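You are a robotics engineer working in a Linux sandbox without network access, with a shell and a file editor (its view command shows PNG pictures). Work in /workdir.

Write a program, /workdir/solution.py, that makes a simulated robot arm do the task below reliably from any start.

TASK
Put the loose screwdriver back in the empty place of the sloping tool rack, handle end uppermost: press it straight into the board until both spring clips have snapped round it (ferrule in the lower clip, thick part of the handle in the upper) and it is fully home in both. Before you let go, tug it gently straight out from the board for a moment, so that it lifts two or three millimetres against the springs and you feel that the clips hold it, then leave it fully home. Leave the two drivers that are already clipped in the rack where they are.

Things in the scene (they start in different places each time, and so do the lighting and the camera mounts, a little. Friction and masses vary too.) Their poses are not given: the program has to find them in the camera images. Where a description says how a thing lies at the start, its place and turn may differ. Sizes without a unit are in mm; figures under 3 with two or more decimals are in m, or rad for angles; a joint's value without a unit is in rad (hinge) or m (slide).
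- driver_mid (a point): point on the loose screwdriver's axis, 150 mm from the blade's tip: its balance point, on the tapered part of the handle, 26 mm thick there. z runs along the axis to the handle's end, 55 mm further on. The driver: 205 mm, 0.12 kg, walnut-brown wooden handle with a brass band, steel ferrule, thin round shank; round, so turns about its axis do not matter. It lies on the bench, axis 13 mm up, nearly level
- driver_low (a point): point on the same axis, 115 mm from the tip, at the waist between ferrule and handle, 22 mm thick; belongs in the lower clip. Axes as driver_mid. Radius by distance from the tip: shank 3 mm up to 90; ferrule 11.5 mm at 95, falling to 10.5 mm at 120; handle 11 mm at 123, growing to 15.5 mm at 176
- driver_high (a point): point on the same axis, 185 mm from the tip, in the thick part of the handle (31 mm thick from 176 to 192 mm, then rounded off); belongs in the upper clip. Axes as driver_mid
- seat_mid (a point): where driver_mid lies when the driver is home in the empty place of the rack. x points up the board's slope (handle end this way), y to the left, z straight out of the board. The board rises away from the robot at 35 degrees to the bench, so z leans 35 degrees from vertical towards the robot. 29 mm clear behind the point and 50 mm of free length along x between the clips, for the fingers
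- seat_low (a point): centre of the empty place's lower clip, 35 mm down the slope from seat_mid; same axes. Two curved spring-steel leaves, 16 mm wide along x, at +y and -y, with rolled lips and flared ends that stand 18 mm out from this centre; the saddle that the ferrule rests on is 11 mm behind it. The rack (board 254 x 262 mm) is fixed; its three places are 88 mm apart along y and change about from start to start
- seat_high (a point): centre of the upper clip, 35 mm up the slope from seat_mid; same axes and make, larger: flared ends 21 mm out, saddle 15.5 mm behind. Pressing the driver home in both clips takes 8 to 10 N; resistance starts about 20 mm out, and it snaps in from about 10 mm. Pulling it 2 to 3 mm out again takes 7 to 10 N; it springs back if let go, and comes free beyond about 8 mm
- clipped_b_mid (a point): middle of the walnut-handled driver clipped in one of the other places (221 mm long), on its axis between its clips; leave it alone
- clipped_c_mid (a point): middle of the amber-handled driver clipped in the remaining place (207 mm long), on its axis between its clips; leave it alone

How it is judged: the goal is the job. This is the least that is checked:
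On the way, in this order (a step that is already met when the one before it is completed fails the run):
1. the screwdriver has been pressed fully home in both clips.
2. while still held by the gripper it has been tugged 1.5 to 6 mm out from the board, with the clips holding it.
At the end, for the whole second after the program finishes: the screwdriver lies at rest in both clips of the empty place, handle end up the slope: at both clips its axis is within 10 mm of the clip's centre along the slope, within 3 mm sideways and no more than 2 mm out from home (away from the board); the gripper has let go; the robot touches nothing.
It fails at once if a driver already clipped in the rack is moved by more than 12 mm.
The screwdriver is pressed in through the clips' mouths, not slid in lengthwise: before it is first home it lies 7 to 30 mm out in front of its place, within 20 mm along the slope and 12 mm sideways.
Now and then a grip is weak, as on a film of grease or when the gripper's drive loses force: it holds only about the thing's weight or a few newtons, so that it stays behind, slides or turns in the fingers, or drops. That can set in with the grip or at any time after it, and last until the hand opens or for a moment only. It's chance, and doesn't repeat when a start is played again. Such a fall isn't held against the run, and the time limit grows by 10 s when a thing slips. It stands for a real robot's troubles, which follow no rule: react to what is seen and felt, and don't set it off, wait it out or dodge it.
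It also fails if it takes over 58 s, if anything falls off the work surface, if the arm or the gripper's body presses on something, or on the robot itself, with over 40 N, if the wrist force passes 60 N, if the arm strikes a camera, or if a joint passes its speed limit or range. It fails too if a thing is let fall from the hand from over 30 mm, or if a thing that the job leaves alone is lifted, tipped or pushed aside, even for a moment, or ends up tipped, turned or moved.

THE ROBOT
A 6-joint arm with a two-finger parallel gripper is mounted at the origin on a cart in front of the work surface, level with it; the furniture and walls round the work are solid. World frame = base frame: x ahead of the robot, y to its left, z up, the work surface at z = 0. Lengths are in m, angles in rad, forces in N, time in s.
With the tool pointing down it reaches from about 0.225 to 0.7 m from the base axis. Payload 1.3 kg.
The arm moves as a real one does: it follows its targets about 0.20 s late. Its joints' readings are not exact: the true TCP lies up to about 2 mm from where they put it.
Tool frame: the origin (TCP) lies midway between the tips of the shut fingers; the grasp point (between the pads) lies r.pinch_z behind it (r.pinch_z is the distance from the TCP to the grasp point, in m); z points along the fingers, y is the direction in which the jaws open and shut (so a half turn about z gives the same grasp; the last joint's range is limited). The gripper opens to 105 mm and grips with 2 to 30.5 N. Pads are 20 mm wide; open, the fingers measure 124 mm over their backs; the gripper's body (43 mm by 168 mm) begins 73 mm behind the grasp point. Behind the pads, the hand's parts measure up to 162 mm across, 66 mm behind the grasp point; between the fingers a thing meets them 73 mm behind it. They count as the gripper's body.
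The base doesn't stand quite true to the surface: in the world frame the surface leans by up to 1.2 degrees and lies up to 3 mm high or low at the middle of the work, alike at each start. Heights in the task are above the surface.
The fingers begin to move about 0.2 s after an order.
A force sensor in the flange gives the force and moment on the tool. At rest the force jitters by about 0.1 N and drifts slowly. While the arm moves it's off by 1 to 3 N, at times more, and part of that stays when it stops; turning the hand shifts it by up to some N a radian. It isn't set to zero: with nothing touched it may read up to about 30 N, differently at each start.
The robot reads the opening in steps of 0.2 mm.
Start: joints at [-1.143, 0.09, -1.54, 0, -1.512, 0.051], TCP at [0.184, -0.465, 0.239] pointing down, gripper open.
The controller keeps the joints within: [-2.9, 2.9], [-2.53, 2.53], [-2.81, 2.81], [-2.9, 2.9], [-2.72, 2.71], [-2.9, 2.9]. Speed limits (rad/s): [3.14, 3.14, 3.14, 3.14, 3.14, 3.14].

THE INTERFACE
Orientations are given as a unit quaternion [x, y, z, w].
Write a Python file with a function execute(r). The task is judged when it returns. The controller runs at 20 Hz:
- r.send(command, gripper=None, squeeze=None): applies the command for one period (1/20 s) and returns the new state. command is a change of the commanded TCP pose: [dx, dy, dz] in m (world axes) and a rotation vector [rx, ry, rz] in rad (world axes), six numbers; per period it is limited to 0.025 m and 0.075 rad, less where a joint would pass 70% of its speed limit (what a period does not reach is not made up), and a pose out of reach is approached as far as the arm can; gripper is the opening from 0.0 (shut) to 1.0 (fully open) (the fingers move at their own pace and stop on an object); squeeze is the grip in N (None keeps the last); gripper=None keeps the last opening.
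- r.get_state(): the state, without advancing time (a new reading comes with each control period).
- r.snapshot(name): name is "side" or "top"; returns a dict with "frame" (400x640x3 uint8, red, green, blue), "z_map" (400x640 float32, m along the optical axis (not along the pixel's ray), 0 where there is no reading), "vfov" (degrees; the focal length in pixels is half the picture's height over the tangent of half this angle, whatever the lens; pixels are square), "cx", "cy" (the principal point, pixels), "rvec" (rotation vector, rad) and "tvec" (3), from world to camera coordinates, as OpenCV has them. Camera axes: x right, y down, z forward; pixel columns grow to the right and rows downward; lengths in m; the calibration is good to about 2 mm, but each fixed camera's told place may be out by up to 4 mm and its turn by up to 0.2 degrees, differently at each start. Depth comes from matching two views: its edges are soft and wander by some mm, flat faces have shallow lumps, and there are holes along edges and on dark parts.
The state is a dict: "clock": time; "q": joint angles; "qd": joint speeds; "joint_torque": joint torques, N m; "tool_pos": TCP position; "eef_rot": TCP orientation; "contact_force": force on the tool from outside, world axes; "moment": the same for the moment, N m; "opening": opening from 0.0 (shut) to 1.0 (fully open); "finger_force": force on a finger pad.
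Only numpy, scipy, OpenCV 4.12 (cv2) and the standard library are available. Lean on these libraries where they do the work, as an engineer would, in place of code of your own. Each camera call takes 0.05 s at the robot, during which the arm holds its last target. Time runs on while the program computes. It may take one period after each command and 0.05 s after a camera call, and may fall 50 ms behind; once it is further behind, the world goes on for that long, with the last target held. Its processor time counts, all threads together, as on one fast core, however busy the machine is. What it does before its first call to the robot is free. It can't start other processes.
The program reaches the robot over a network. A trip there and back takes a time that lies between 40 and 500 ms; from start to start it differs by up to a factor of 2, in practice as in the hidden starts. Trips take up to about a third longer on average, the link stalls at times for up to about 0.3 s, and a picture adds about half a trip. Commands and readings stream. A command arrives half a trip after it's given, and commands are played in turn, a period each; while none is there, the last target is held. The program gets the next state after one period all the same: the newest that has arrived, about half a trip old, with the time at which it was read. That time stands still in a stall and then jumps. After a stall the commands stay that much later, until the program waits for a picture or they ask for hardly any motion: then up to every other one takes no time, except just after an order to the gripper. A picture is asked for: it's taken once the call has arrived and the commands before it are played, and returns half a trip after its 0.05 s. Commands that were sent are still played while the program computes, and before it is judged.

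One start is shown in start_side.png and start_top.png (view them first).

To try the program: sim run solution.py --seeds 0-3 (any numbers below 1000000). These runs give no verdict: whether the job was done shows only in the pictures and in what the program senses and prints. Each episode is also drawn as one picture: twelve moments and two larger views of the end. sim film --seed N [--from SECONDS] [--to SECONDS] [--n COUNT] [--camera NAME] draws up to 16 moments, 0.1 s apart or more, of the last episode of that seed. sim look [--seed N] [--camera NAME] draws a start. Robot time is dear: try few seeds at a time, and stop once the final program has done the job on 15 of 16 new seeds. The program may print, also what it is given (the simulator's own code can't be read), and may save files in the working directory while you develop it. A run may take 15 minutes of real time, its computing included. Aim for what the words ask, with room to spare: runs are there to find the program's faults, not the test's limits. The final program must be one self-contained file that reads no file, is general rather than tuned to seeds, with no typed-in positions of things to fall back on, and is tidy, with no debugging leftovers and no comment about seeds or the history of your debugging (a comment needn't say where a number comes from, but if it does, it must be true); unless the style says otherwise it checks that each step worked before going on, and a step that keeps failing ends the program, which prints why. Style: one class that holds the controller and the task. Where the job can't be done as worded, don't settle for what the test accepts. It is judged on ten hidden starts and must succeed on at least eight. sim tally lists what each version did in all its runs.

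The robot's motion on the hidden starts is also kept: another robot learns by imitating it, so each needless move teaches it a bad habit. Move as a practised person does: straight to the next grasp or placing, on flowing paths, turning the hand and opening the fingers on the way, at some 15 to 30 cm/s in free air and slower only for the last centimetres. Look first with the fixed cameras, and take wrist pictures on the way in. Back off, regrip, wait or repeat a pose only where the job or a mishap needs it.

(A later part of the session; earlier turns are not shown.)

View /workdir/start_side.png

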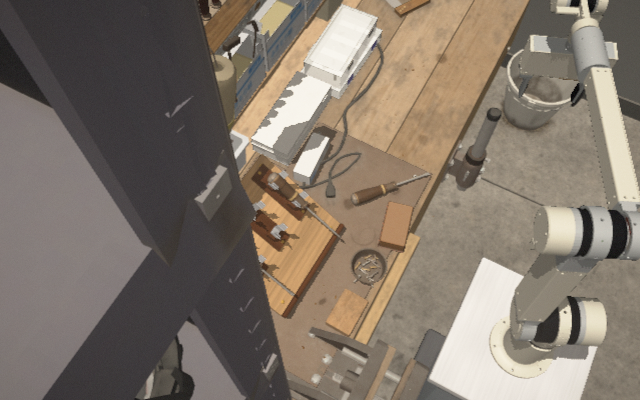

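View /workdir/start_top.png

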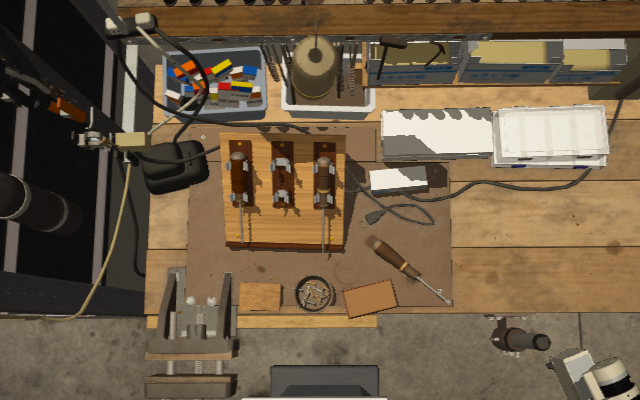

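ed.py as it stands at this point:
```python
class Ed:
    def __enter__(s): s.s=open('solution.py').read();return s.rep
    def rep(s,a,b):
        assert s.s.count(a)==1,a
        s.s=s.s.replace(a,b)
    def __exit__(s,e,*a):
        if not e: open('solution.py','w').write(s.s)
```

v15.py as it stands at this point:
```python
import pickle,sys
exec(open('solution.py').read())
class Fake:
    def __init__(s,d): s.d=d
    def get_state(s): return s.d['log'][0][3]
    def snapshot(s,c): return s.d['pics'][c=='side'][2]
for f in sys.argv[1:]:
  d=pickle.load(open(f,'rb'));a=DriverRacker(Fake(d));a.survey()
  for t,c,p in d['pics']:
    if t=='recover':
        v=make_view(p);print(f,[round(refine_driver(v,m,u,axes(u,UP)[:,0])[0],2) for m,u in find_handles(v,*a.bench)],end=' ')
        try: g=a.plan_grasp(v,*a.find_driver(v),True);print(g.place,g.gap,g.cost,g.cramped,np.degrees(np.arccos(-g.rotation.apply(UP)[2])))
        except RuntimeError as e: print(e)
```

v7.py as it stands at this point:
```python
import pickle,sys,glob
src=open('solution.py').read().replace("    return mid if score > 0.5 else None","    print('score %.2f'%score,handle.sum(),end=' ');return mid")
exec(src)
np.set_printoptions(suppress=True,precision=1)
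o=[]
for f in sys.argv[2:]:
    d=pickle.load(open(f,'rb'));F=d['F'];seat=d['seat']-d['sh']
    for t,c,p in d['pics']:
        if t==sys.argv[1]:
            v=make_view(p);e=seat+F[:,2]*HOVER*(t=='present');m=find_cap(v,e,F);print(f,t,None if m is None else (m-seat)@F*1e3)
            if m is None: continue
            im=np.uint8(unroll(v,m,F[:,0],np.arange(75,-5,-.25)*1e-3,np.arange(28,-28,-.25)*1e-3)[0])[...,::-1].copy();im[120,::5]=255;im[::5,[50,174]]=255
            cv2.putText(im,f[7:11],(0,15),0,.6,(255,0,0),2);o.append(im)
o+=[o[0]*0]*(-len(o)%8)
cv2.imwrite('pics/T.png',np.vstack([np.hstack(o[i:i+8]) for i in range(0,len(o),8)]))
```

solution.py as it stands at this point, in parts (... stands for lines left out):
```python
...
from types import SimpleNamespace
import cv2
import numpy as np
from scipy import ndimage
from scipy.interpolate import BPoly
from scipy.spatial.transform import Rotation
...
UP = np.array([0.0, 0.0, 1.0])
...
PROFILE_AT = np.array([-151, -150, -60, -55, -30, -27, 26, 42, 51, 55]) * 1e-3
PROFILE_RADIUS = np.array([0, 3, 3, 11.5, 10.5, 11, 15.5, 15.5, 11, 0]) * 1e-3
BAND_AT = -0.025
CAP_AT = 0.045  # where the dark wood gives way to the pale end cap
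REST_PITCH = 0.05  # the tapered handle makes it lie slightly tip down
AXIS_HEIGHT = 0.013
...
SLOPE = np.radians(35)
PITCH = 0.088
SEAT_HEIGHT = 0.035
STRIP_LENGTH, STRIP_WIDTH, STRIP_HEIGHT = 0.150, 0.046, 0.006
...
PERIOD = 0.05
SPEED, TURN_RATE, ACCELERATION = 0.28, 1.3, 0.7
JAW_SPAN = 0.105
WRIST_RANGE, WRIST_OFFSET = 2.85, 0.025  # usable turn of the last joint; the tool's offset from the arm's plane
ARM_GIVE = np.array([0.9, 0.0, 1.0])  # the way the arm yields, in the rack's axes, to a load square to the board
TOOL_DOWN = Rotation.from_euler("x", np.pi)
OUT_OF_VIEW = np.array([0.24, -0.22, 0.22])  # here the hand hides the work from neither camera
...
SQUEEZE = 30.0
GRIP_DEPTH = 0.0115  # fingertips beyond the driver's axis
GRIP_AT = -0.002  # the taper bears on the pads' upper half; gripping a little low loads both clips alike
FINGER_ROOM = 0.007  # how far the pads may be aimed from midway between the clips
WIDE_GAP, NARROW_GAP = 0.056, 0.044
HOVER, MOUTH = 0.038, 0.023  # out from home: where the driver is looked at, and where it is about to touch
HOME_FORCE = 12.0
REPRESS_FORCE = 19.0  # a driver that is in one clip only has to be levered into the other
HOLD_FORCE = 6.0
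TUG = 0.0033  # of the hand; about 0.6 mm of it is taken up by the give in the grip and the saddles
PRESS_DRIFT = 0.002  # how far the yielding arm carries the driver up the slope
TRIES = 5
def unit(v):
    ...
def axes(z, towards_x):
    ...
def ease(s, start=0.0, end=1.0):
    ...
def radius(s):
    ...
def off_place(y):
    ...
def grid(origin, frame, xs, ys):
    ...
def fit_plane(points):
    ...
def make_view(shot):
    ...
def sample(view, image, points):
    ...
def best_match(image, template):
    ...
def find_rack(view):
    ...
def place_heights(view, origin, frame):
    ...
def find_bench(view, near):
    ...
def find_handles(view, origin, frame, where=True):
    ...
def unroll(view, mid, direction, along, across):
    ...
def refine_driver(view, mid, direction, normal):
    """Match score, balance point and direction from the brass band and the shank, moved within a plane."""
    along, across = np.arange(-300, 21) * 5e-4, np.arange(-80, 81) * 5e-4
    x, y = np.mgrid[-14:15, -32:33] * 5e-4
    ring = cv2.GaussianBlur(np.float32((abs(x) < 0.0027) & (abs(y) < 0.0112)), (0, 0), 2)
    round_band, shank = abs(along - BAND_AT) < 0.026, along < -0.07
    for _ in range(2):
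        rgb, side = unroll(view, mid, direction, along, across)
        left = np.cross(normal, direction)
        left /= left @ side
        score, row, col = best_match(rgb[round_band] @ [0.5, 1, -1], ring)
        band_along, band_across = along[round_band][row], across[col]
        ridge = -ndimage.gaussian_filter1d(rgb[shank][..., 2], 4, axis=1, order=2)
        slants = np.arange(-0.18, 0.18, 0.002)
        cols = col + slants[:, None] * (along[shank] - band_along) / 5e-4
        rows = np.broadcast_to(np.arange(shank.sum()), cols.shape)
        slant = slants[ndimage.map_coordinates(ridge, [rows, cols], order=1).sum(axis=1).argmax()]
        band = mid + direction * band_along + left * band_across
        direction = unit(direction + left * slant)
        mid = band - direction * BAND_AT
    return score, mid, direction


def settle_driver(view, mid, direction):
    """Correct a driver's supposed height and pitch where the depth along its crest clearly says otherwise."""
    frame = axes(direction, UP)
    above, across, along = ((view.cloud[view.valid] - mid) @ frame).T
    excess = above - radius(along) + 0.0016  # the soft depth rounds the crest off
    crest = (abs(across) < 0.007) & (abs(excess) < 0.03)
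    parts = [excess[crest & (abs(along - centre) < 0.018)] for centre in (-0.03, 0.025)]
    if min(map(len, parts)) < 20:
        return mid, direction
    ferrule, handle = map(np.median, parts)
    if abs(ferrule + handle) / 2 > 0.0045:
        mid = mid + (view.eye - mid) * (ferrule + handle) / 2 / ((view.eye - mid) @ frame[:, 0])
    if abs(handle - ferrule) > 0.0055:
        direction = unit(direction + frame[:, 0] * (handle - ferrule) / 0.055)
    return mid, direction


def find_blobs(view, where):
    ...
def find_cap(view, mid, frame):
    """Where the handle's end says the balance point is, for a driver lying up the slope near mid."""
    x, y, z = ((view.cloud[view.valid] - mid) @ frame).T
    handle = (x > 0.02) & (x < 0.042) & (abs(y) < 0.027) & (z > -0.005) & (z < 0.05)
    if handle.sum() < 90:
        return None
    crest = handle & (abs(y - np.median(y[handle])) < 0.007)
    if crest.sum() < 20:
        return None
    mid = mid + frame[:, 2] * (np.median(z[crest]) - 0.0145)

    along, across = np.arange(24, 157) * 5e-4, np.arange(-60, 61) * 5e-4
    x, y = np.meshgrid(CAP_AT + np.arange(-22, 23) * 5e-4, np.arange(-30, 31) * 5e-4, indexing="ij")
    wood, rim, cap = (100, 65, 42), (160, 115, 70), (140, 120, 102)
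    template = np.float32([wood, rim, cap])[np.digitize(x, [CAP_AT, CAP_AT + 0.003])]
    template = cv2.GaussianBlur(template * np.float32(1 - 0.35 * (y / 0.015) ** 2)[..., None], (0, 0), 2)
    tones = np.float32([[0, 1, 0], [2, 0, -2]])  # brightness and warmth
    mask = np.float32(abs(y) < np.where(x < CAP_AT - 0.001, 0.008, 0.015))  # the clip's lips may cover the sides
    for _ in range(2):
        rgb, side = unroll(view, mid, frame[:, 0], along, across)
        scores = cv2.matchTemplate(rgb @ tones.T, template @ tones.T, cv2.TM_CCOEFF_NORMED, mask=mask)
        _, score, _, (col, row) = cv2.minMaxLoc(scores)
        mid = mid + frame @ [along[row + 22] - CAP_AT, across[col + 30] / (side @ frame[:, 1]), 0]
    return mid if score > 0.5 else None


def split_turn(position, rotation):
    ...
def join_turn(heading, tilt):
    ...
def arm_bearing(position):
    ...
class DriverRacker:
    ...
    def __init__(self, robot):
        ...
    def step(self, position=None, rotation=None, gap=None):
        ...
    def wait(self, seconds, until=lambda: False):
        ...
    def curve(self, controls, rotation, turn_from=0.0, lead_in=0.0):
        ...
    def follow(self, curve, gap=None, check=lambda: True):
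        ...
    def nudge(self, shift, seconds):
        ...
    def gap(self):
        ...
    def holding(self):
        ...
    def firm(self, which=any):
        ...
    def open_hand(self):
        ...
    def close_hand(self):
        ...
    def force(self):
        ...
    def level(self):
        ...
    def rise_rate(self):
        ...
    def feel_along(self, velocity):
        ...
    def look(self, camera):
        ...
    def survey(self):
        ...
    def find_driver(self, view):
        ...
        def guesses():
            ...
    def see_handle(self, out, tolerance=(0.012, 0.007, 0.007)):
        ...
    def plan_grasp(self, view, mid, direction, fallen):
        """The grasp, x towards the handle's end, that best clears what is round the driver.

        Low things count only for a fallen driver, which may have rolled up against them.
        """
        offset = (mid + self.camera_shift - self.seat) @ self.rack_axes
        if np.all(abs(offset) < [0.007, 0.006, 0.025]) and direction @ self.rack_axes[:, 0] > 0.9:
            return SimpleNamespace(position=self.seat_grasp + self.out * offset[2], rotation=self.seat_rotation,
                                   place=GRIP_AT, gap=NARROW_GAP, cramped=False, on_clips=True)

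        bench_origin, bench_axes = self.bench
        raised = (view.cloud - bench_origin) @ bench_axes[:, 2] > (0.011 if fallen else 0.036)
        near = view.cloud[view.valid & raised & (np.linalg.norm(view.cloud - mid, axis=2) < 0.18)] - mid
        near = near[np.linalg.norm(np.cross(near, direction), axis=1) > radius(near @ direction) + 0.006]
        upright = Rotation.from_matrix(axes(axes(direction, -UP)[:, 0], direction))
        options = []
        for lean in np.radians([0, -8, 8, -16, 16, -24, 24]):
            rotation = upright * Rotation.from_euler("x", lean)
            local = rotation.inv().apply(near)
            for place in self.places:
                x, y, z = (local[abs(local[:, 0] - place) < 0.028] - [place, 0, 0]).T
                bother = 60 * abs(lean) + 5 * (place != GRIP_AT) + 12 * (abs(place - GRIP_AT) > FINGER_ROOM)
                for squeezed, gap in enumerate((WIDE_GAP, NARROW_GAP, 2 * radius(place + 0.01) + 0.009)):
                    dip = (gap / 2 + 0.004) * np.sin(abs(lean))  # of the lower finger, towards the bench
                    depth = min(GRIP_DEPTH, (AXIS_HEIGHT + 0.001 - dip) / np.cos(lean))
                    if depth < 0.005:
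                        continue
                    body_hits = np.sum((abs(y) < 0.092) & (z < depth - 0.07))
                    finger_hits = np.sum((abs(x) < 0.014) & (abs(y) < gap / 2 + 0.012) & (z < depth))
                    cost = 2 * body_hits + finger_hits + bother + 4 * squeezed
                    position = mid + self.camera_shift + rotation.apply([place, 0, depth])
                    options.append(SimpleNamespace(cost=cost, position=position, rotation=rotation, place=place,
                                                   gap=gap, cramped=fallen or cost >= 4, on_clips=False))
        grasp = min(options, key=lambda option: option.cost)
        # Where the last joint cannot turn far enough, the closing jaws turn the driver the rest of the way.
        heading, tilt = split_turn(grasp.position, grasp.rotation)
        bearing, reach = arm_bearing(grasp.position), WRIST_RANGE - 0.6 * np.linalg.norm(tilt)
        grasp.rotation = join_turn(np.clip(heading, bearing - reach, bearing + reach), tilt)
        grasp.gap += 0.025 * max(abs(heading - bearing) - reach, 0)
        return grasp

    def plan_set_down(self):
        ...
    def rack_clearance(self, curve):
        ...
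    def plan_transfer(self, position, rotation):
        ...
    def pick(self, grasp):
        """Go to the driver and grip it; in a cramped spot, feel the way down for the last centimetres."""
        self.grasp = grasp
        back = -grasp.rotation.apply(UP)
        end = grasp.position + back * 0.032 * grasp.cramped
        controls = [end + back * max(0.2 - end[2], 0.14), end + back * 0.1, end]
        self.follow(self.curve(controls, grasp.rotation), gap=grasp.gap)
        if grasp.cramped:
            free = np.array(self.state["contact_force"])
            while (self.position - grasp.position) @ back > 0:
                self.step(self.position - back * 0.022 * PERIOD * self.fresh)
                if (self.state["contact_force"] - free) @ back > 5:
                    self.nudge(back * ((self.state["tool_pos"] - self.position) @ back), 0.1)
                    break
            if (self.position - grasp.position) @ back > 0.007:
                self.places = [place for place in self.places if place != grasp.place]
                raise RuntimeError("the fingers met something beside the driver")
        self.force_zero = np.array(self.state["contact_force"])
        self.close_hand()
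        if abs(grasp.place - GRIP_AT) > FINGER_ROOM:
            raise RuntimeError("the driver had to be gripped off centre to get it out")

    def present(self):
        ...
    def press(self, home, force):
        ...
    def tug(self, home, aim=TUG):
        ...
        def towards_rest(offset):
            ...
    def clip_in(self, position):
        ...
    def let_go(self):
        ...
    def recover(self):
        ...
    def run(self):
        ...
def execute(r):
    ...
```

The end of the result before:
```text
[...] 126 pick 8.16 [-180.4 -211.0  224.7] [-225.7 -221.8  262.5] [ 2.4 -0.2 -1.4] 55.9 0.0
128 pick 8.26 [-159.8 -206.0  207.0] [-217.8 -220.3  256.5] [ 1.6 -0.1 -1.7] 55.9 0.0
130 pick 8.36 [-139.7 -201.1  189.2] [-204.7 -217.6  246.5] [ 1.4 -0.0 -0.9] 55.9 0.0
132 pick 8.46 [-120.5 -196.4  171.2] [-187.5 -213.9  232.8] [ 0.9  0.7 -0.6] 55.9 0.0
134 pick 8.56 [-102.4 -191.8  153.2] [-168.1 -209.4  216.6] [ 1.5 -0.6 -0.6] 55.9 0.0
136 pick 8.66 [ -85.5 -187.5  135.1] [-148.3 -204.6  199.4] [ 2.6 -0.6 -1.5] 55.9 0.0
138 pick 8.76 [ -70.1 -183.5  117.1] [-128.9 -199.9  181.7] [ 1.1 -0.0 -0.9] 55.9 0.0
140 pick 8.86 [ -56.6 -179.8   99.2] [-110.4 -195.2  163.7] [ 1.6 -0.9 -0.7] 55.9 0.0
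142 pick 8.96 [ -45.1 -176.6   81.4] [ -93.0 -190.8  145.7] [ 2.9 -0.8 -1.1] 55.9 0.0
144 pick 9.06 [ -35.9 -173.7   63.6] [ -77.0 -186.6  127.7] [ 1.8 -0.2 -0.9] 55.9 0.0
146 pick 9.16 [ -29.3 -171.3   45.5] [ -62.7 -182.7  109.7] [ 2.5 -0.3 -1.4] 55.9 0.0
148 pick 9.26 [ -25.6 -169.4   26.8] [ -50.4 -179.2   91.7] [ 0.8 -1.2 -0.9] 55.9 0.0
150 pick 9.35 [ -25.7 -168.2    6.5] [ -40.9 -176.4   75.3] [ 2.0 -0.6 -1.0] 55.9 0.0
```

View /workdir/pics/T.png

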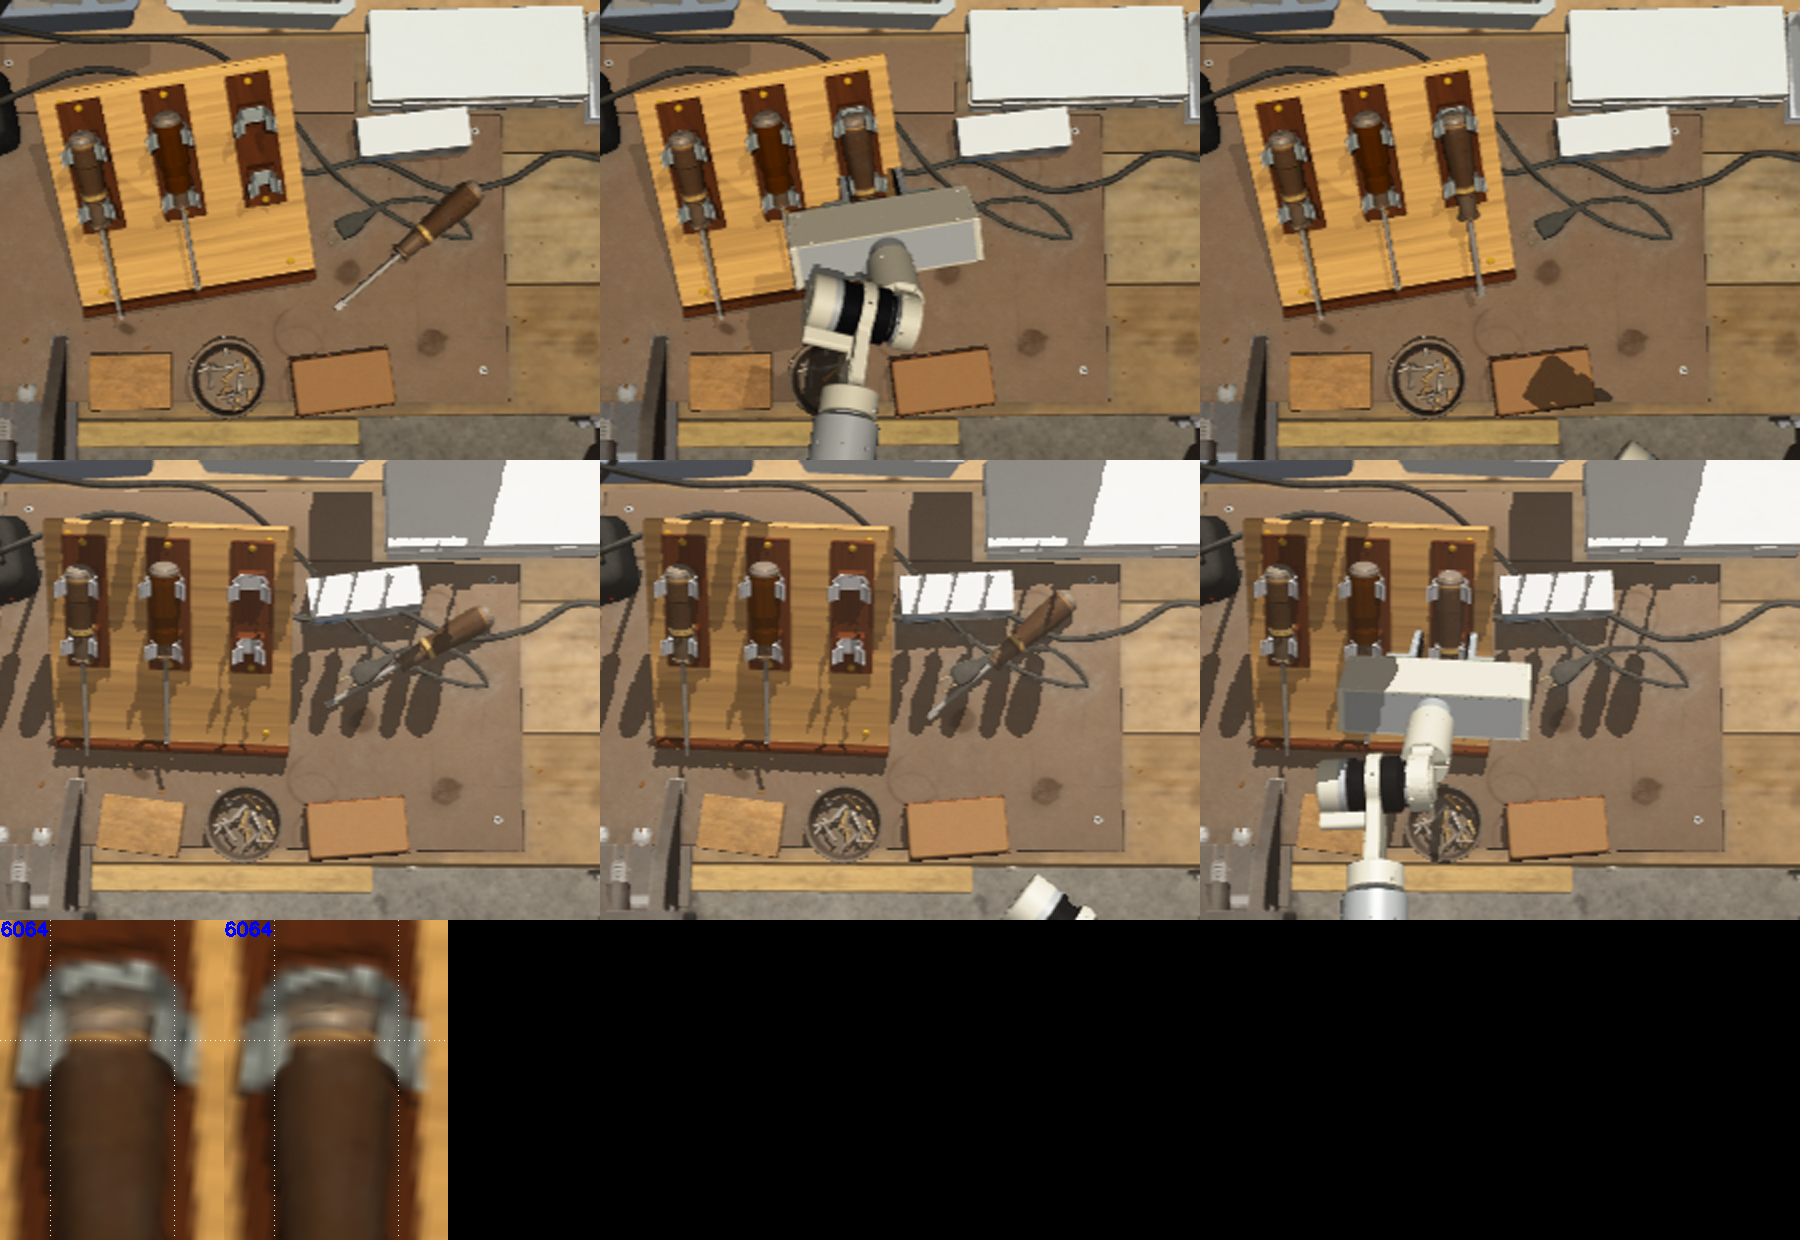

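```bash
cd /workdir; cp data/r_6064.pkl data/r_6064b.pkl; cp data/r_4371.pkl data/r_4371b.pkl; python3 v7.py present data/r_6064.pkl data/r_3590.pkl; python3 - <<'E'
import pickle
exec(open('solution.py').read())
np.set_printoptions(suppress=True,precision=1,linewidth=200)
d=pickle.load(open('data/r_4371.pkl','rb'));o=[];print(d['sh']*1e3)
for l in d['log'][46:56]: print(l[1]*1e3,l[3]['tool_pos']*1e3,l[3]['contact_force']-l[4],np.degrees((Rotation.from_quat(l[2])*Rotation.from_quat(l[3]['eef_rot']).inv()).magnitude()).round(1))
l=d['log'][53];R=Rotation.from_quat(l[2]).as_matrix()
for k,sg in((0,-1),(1,1)):
    v=make_view(d['pics'][k][2]);im=np.uint8(sample(v,v.rgb,grid(l[1]+sg*d['sh']+UP*.018,R,np.arange(.08,-.17,-.0004),np.arange(-.08,.08,.0004))))[...,::-1].copy()
    for s in(1,-1): cv2.rectangle(im,(200+s*70,175),(200+s*94,225),(0,255,0))
    im[::6,200]=255;o.append(im)
v=make_view(d['pics'][0][2]);x,y,z=((v.cloud[v.valid]+d['sh']-l[1])@R).T*1e3
for a in(-24,-12,0,12,24): print('%3d'%a,np.array([(-z[(abs(x-a)<6)&(abs(y-b)<4)]).max(initial=-9) for b in range(-60,61,8)]).round())
t=cv2.imread('pics/T.png')[:,:896];cv2.imwrite('pics/T.png',np.hstack(o+[np.pad(t,((0,len(o[0])-320),(0,0),(0,0)))]))
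E
```

View /workdir/pics/T.png

```text
score 0.61 119 data/r_6064.pkl present [ 3.   2.5 34.2]
score 0.62 139 data/r_6064.pkl present [ 9.   2.  51.1]
score 0.61 141 data/r_6064.pkl present [ 4.   2.  36.8]
score 0.64 145 data/r_6064.pkl present [ 2.5 -6.  36.8]
score 0.85 122 data/r_3590.pkl present [  1.5 -11.3  33.4]
[-0.2  1.   4. ]
[ 600.3 -218.1   16.7] [ 591.7 -242.7   96.2] [ 0.2  0.4 -0.1] 2.5
[ 599.5 -216.9   11.1] [ 595.8 -237.8   84.2] [1.1 1.6 0.1] 1.8
[ 598.9 -216.     6.4] [ 598.7 -233.3   72. ] [ 0.6  0.  -1.1] 1.2
[ 598.3 -215.2    2.6] [ 601.4 -229.8   61.2] [ 0.7  0.5 -0.3] 1.0
[ 597.9 -214.6   -0.6] [ 602.5 -227.2   52.6] [ 1.  -0.2 -0.5] 0.9
[ 597.5 -214.    -3.2] [ 602.8 -224.    41.4] [ 0.8  0.6 -0.8] 0.7
[ 597.1 -213.6   -5.4] [ 602.8 -222.2   34.3] [-3.4 -2.6 18.2] 0.7
[ 596.9 -213.3   -7.1] [ 604.3 -222.4   33.3] [-6.  -1.8 27.2] 1.0
[ 597.1 -213.6   -5.8] [ 605.6 -221.6   26.5] [ 1.2 -0.3 -0. ] 1.4
[ 597.8 -214.4   -2. ] [ 602.9 -219.6   18.6] [-0.1 -1.5  1.4] 1.0
-24 [46. 48. 47. 50. 14. 11.  5. 17. 28. 31. 29.  6.  7.  9.  9. 12.]
-12 [53. 51. 50. 44. 34. 13. 14. 18. 27. 34. 35. 19.  9.  8. 12. 14.]
  0 [51. 49. 37. 29. 20. 14. 16. 15. 30. 36. 38. 28. 17. 19. 17. 20.]
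 12 [36. 28. 21. 16. 16. 18. 16. 17. 36. 44. 44. 37. 16. 16. 14. 18.]
 24 [23. 22. 21. 23. 20. 18. 22. 23. 39. 50. 52. 46. 23. 18. 17. 18.]
```

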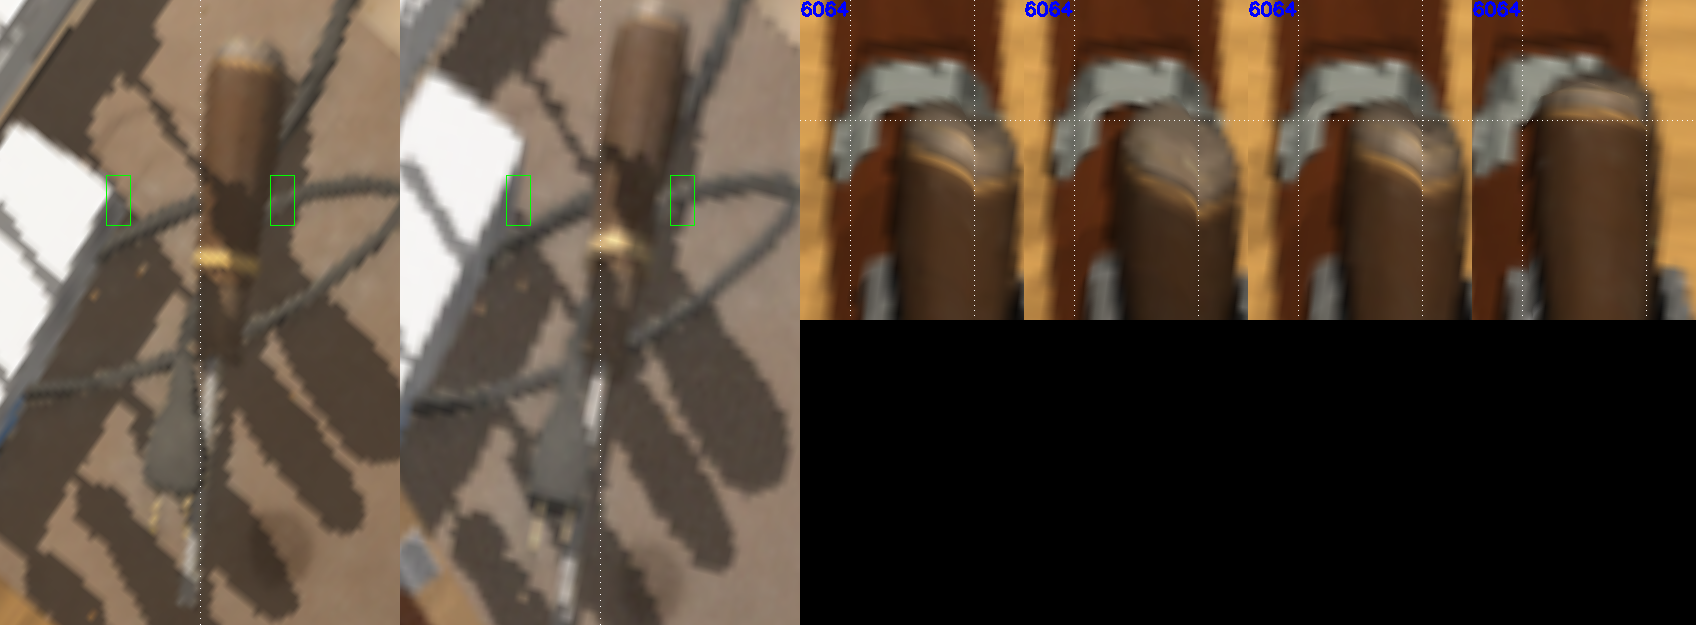

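```bash
cd /workdir; python3 v7.py present data/r_????.pkl > old.txt;python3 v7.py let_go data/r_????.pkl >> old.txt; python3 - <<'E'
from ed import Ed
with Ed() as rep:
    rep("""    round_band, shank =""","""    ring -= ring.mean(axis=0)  # with logarithms, contrast along the axis is the same in light and shadow
    round_band, shank =""")
    rep("best_match(rgb[round_band] @ [0.5, 1, -1], ring)","best_match(np.log(np.maximum(rgb[round_band] @ [0.5, 1, -1], 15)), ring)")
    rep("gaussian_filter1d(rgb[shank][..., 2],","gaussian_filter1d(np.log(rgb[shank][..., 2] + 15),")
    rep("""    excess = above - radius(along) + 0.0016  # the soft depth rounds the crest off
    crest = (abs(across) < 0.007) & (abs(excess) < 0.03)""","""    excess = above - radius(along)
    crest = (abs(across) < 0.013) & (abs(excess) < 0.045)""")
    rep("ferrule, handle = map(np.median, parts)","ferrule, handle = (np.percentile(part, 80) for part in parts)")
    rep("""    if abs(ferrule + handle) / 2 > 0.0045:
        mid = mid + (view.eye - mid) * (ferrule + handle) / 2 / ((view.eye - mid) @ frame[:, 0])
""","""    if abs(ferrule + handle) / 2 < 0.0045:
        return mid, direction
    mid = mid + (view.eye - mid) * (ferrule + handle) / 2 / ((view.eye - mid) @ frame[:, 0])
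""")
    rep("end + back * 0.1, end]","end + back * 0.13, end + back * 0.06, end]")
    rep("raised = (view.cloud - bench_origin) @ bench_axes[:, 2] > (0.011 if fallen else 0.036)","height = cv2.medianBlur(np.float32((view.cloud - bench_origin) @ bench_axes[:, 2]), 3)\n        raised = height > (0.011 if fallen else 0.025)")
    rep("radius(near @ direction) + 0.006]","radius(near @ direction) + 0.007]")
    rep("np.arange(24, 157) * 5e-4, np.arange(-60, 61)","np.arange(0, 151) * 5e-4, np.arange(-66, 67)")
    rep("np.arange(-22, 23) * 5e-4","np.arange(-46, 19) * 5e-4")
    rep("along[row + 22]","along[row + 46]")
E
python3 v7.py let_go data/r_????.pkl > n2.txt; python3 v7.py present data/r_????.pkl > new.txt; cat n2.txt >> new.txt; paste old.txt new.txt | sed 's/score//g; s/data.r_//g; s/.pkl//g'
cat > v16.py <<'E'
import pickle,glob
import numpy as np
class Fake:
    def __init__(s,d): s.d=d
    def get_state(s): return s.d['log'][0][3]
    def snapshot(s,c): return s.d['pics'][c=='side'][2]
import solution as N,v500 as O
np.set_printoptions(suppress=True,precision=1);S=[];r=N.refine_driver
def rr(*a): o=r(*a);S.append(round(o[0],2));return o
N.refine_driver=rr
for f in sorted(glob.glob('data/g_*')+glob.glob('data/r_????.pkl')):
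    S.clear();d=pickle.load(open(f,'rb'));a=N.DriverRacker(Fake(d));g=a.survey();h=O.DriverRacker(Fake(d)).survey()
    print(f[5:-4],S,(g.position-h.position)*1e3,'%.1f'%np.degrees((g.rotation*h.rotation.inv()).magnitude()),'%.0f %.0f %.0f'%(g.cost,g.place*1e3,g.gap*1e3),(a.camera_shift*1e3).round())
E
python3 v16.py | paste - -; python3 v15.py data/drop*
```

View /workdir/pics/T.png

```text
 0.78 135 3530 present [-3.  -3.  33.9]	 0.78 135 3530 present [-3.  -3.5 33.9]
 0.79 153 3530 present [-0.5 -4.  42.8]	 0.79 153 3530 present [-0.5 -4.  42.8]
 0.84 155 3547 present [-2.   0.5 38.9]	 0.86 155 3547 present [-1.5  1.  38.9]
 0.85 122 3590 present [  1.5 -11.3  33.4]	 0.85 122 3590 present [  2.  -11.3  33.4]
 0.80 118 3640 present [ 6.  -1.  40.8]	 0.83 118 3640 present [ 6.  -0.5 40.8]
3675 present None	3675 present None
 0.75 136 3675 present [ 5.  -2.  36.6]	 0.81 136 3675 present [ 5.  -1.5 36.6]
 0.87 143 3691 present [-1.  -2.  38.6]	 0.89 143 3691 present [-0.5 -2.  38.6]
 0.74 137 3822 present [-2.5  3.5 35.9]	 0.79 137 3822 present [-2.   4.5 35.9]
 0.74 137 4112 present [ 8.  -5.5 40.3]	 0.75 137 4112 present [ 8.  -5.5 40.3]
 0.74 125 4112 present [ 4.  -5.  39.7]	 0.73 125 4112 present [ 4.  -5.  39.7]
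 0.78 138 4234 present [ 1.  -2.  37.4]	 0.84 138 4234 present [ 1.  -2.  37.4]
 0.77 117 4343 present [ 4.   1.5 37.9]	 0.81 117 4343 present [ 4.   2.  37.9]
 0.70 136 4371 present [-0.5 -0.  38.5]	 0.72 136 4371 present [-0.5 -0.  38.5]
 0.80 130 4383 present [ 0.  -1.  39.2]	 0.85 130 4383 present [ 0.   0.  39.2]
 0.82 150 4550 present [-3.  -5.5 37.6]	 0.86 150 4550 present [-2.5 -5.5 37.6]
 0.80 126 4731 present [ 1.5 -2.  38.6]	 0.83 126 4731 present [ 1.5 -1.5 38.6]
 0.87 123 4754 present [ 3.  -4.6 40. ]	 0.88 123 4754 present [ 3.  -4.1 40. ]
 0.80 146 4947 present [-7.5 -6.  36.9]	 0.81 146 4947 present [-7.  -6.  36.9]
 0.86 154 5009 present [-2.5 -7.1 37.7]	 0.87 154 5009 present [-2.5 -7.1 37.7]
 0.81 158 5190 present [-2.  -2.5 39.6]	 0.82 158 5190 present [-2.  -2.5 39.6]
 0.78 121 5693 present [ 0.   1.  36.1]	 0.79 121 5693 present [-0.   1.5 36.1]
 0.85 128 5980 present [-1.  -3.5 38.1]	 0.85 128 5980 present [-0.5 -3.5 38.1]
 0.72 110 6058 present [ 3.   6.6 32.6]	 0.80 110 6058 present [ 3.5  7.1 32.6]
 0.61 119 6064 present [ 3.   2.5 34.2]	 0.61 119 6064 present [ 3.5  2.  34.2]
 0.62 139 6064 present [ 9.   2.  51.1]	 0.61 139 6064 present [ 9.   2.  51.1]
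 0.61 141 6064 present [ 4.   2.  36.8]	 0.60 141 6064 present [ 4.5  1.5 36.8]
 0.64 145 6064 present [ 2.5 -6.  36.8]	 0.75 145 6064 present [ 2.5 -7.5 36.8]
 0.81 142 6087 present [ 2.  -2.1 40.5]	 0.87 142 6087 present [ 2.  -1.  40.5]
 0.71 145 6124 present [ 2.  -1.  37.6]	 0.79 145 6124 present [ 2.  -0.  37.6]
 0.84 127 6345 present [-2.5 -5.  38.5]	 0.86 127 6345 present [-2.  -4.5 38.5]
 0.84 142 6498 present [-3.5 -3.5 40.6]	 0.85 142 6498 present [-3.5 -3.5 40.6]
 0.88 131 7073 present [ 1.   0.5 38.2]	 0.88 131 7073 present [ 1.   0.5 38.2]
 0.88 120 7460 present [-0.5 -2.  36.4]	 0.89 120 7460 present [-0.5 -1.5 36.4]
 0.76 129 7511 present [ 1.5 -1.  35.5]	 0.81 129 7511 present [ 1.5 -1.  35.5]
 0.83 133 8149 present [-1.5 -7.  38.2]	 0.86 133 8149 present [-1.5 -7.5 38.2]
 0.75 142 8342 present [ 4.5 -0.5 37.5]	 0.82 142 8342 present [ 4.5  0.  37.5]
 0.64 200 3530 let_go [-3.  -1.   1.5]	 0.69 200 3530 let_go [-3.  -1.5  1.5]
 0.78 205 3547 let_go [ 1.5  0.5 -2.4]	 0.82 205 3547 let_go [ 1.5  0.5 -2.4]
 0.78 188 3590 let_go [ 1.5 -1.5  0.8]	 0.80 188 3590 let_go [ 1.5 -1.5  0.8]
 0.79 174 3640 let_go [-0.5 -0.5 -3.1]	 0.81 174 3640 let_go [-0.5 -0.5 -3.1]
 0.75 183 3675 let_go [ 3.  -0.  -1.9]	 0.81 183 3675 let_go [ 3.   0.5 -1.9]
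 0.76 204 3691 let_go [-4.5 -0.5 -0.6]	 0.82 204 3691 let_go [-4.5 -0.  -0.6]
 0.67 189 3822 let_go [ 0.5  3.  -0.6]	 0.70 189 3822 let_go [ 1.   3.5 -0.6]
 0.65 182 3822 let_go [ 1.   3.5 -1.3]	 0.71 182 3822 let_go [ 1.   3.5 -1.3]
 0.66 195 3822 let_go [ 1.   3.5 -0.9]	 0.70 195 3822 let_go [ 1.   3.5 -0.9]
 0.70 195 4112 let_go [1. 1. 3.]	 0.71 195 4112 let_go [1.5 1.  3. ]
 0.81 198 4234 let_go [ 1.5 -0.  -2.4]	 0.84 198 4234 let_go [ 2.   0.  -2.4]
 0.80 205 4343 let_go [1.  1.  0.4]	 0.83 205 4343 let_go [1.  1.  0.4]
 0.57 192 4371 let_go [-3.5 -0.5  3.3]	 0.64 192 4371 let_go [-3.5 -1.   3.3]
 0.77 177 4383 let_go [0.5 1.5 1.6]	 0.81 177 4383 let_go [1.  1.5 1.6]
 0.79 174 4383 let_go [ 0.5  1.5 -0.1]	 0.82 174 4383 let_go [ 0.5  2.  -0.1]
 0.78 185 4383 let_go [1.  1.5 1.1]	 0.81 185 4383 let_go [1.5 2.  1.1]
 0.79 209 4550 let_go [2. 0. 1.]	 0.84 209 4550 let_go [2.5 0.  1. ]
 0.81 203 4550 let_go [ 1.5 -0.   1.3]	 0.85 203 4550 let_go [ 2.  -0.   1.3]
 0.80 209 4550 let_go [ 0.5 -0.   0.4]	 0.85 209 4550 let_go [ 0.5 -0.   0.4]
 0.81 198 4550 let_go [ 0. -0.  2.]	 0.86 198 4550 let_go [ 0.5 -0.   2. ]
 0.78 197 4731 let_go [ 2.   0.  -1.6]	 0.81 197 4731 let_go [ 2.   0.  -1.6]
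 0.79 194 4754 let_go [1.  1.  0.2]	 0.83 194 4754 let_go [1.  1.  0.2]
 0.74 189 4947 let_go [1.5 0.5 0.6]	 0.77 189 4947 let_go [2.  0.5 0.6]
 0.75 205 5009 let_go [-3.5 -0.5 -2.4]	 0.80 205 5009 let_go [-3.5 -0.5 -2.4]
 0.78 221 5190 let_go [ 1.  -0.5  1. ]	 0.79 221 5190 let_go [ 1.  -0.5  1. ]
 0.70 183 5693 let_go [ 6.   2.  -0.9]	 0.72 183 5693 let_go [ 6.5  2.  -0.9]
 0.77 178 5980 let_go [-2.5  1.  -1.3]	 0.81 178 5980 let_go [-2.5  1.  -1.3]
 0.84 177 6058 let_go [ 4.   1.  -2.1]	 0.88 177 6058 let_go [ 4.   1.  -2.1]
 0.70 231 6064 let_go [-16.   -1.   -3.7]	 0.74 231 6064 let_go [-16.   -1.   -3.7]
 0.72 231 6064 let_go [-14.   -1.   -2.2]	 0.76 231 6064 let_go [-14.   -1.   -2.2]
 0.77 186 6087 let_go [ 1.5 -0.5  0.8]	 0.82 186 6087 let_go [ 1.5 -0.5  0.8]
 0.81 187 6124 let_go [ 4.5  0.  -2.7]	 0.84 187 6124 let_go [ 4.5  0.  -2.7]
 0.79 192 6345 let_go [ 4.   0.5 -1.4]	 0.83 192 6345 let_go [ 4.5  0.5 -1.4]
 0.72 210 6498 let_go [-1.  -1.   2.6]	 0.76 210 6498 let_go [-0.5 -1.   2.6]
 0.80 201 7073 let_go [ 4.  -0.5  0.8]	 0.84 201 7073 let_go [ 4.  -0.5  0.8]
 0.84 185 7460 let_go [4.5 0.  3.5]	 0.86 185 7460 let_go [4.5 0.  3.5]
 0.80 171 7511 let_go [ 5.  -0.  -2.7]	 0.82 171 7511 let_go [ 5.   0.5 -2.7]
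 0.82 180 8149 let_go [-1.  -0.5  0.3]	 0.86 180 8149 let_go [-1.  -0.5  0.3]
 0.79 216 8342 let_go [-1.  -0.5  0.7]	 0.84 216 8342 let_go [-0.5  0.   0.7]
g_31036 [0.78, 0.42, 0.42, 0.46] [10.5  0.  -0.2] 0.7 0 -2 56 [ 8.  0. -5.]	g_35020 [0.72, 0.41] [-9.6 -1.8 -0.2] 0.6 0 -2 56 [-8. -3.  1.]
g_35301 [0.79, 0.61] [0.4 0.5 0. ] 0.1 5 -2 57 [ 0. -4.  0.]	
data/drop13.pkl [0.86, 0.16, 0.17] -0.002 0.044 7.0 True 2.2247719679816247
data/drop15.pkl [0.82, 0.46] -0.042 0.03016 27.0 True 3.4452275610438505
data/drop229.pkl [0.32] 0.03 0.056 20.0 True 1.8009868499586166
data/drop229.pkl [0.45, 0.17, 0.24] 0.03 0.056 25.0 True 1.9043511495067267
data/drop229.pkl [0.76, 0.38] -0.002 0.05600471333860204 0.0 True 3.8398146738345456
Traceback (most recent call last):
  File "/workdir/v16.py", line 12, in <module>
    S.clear();d=pickle.load(open(f,'rb'));a=N.DriverRacker(Fake(d));g=a.survey();h=O.DriverRacker(Fake(d)).survey()
                                                                      ~~~~~~~~^^
  File "/workdir/solution.py", line 438, in survey
    mid, direction = self.find_driver(top)
                     ~~~~~~~~~~~~~~~~^^^^^
  File "/workdir/solution.py", line 470, in find_driver
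    raise RuntimeError("the loose driver is not to be seen")
RuntimeError: the loose driver is not to be seen
```

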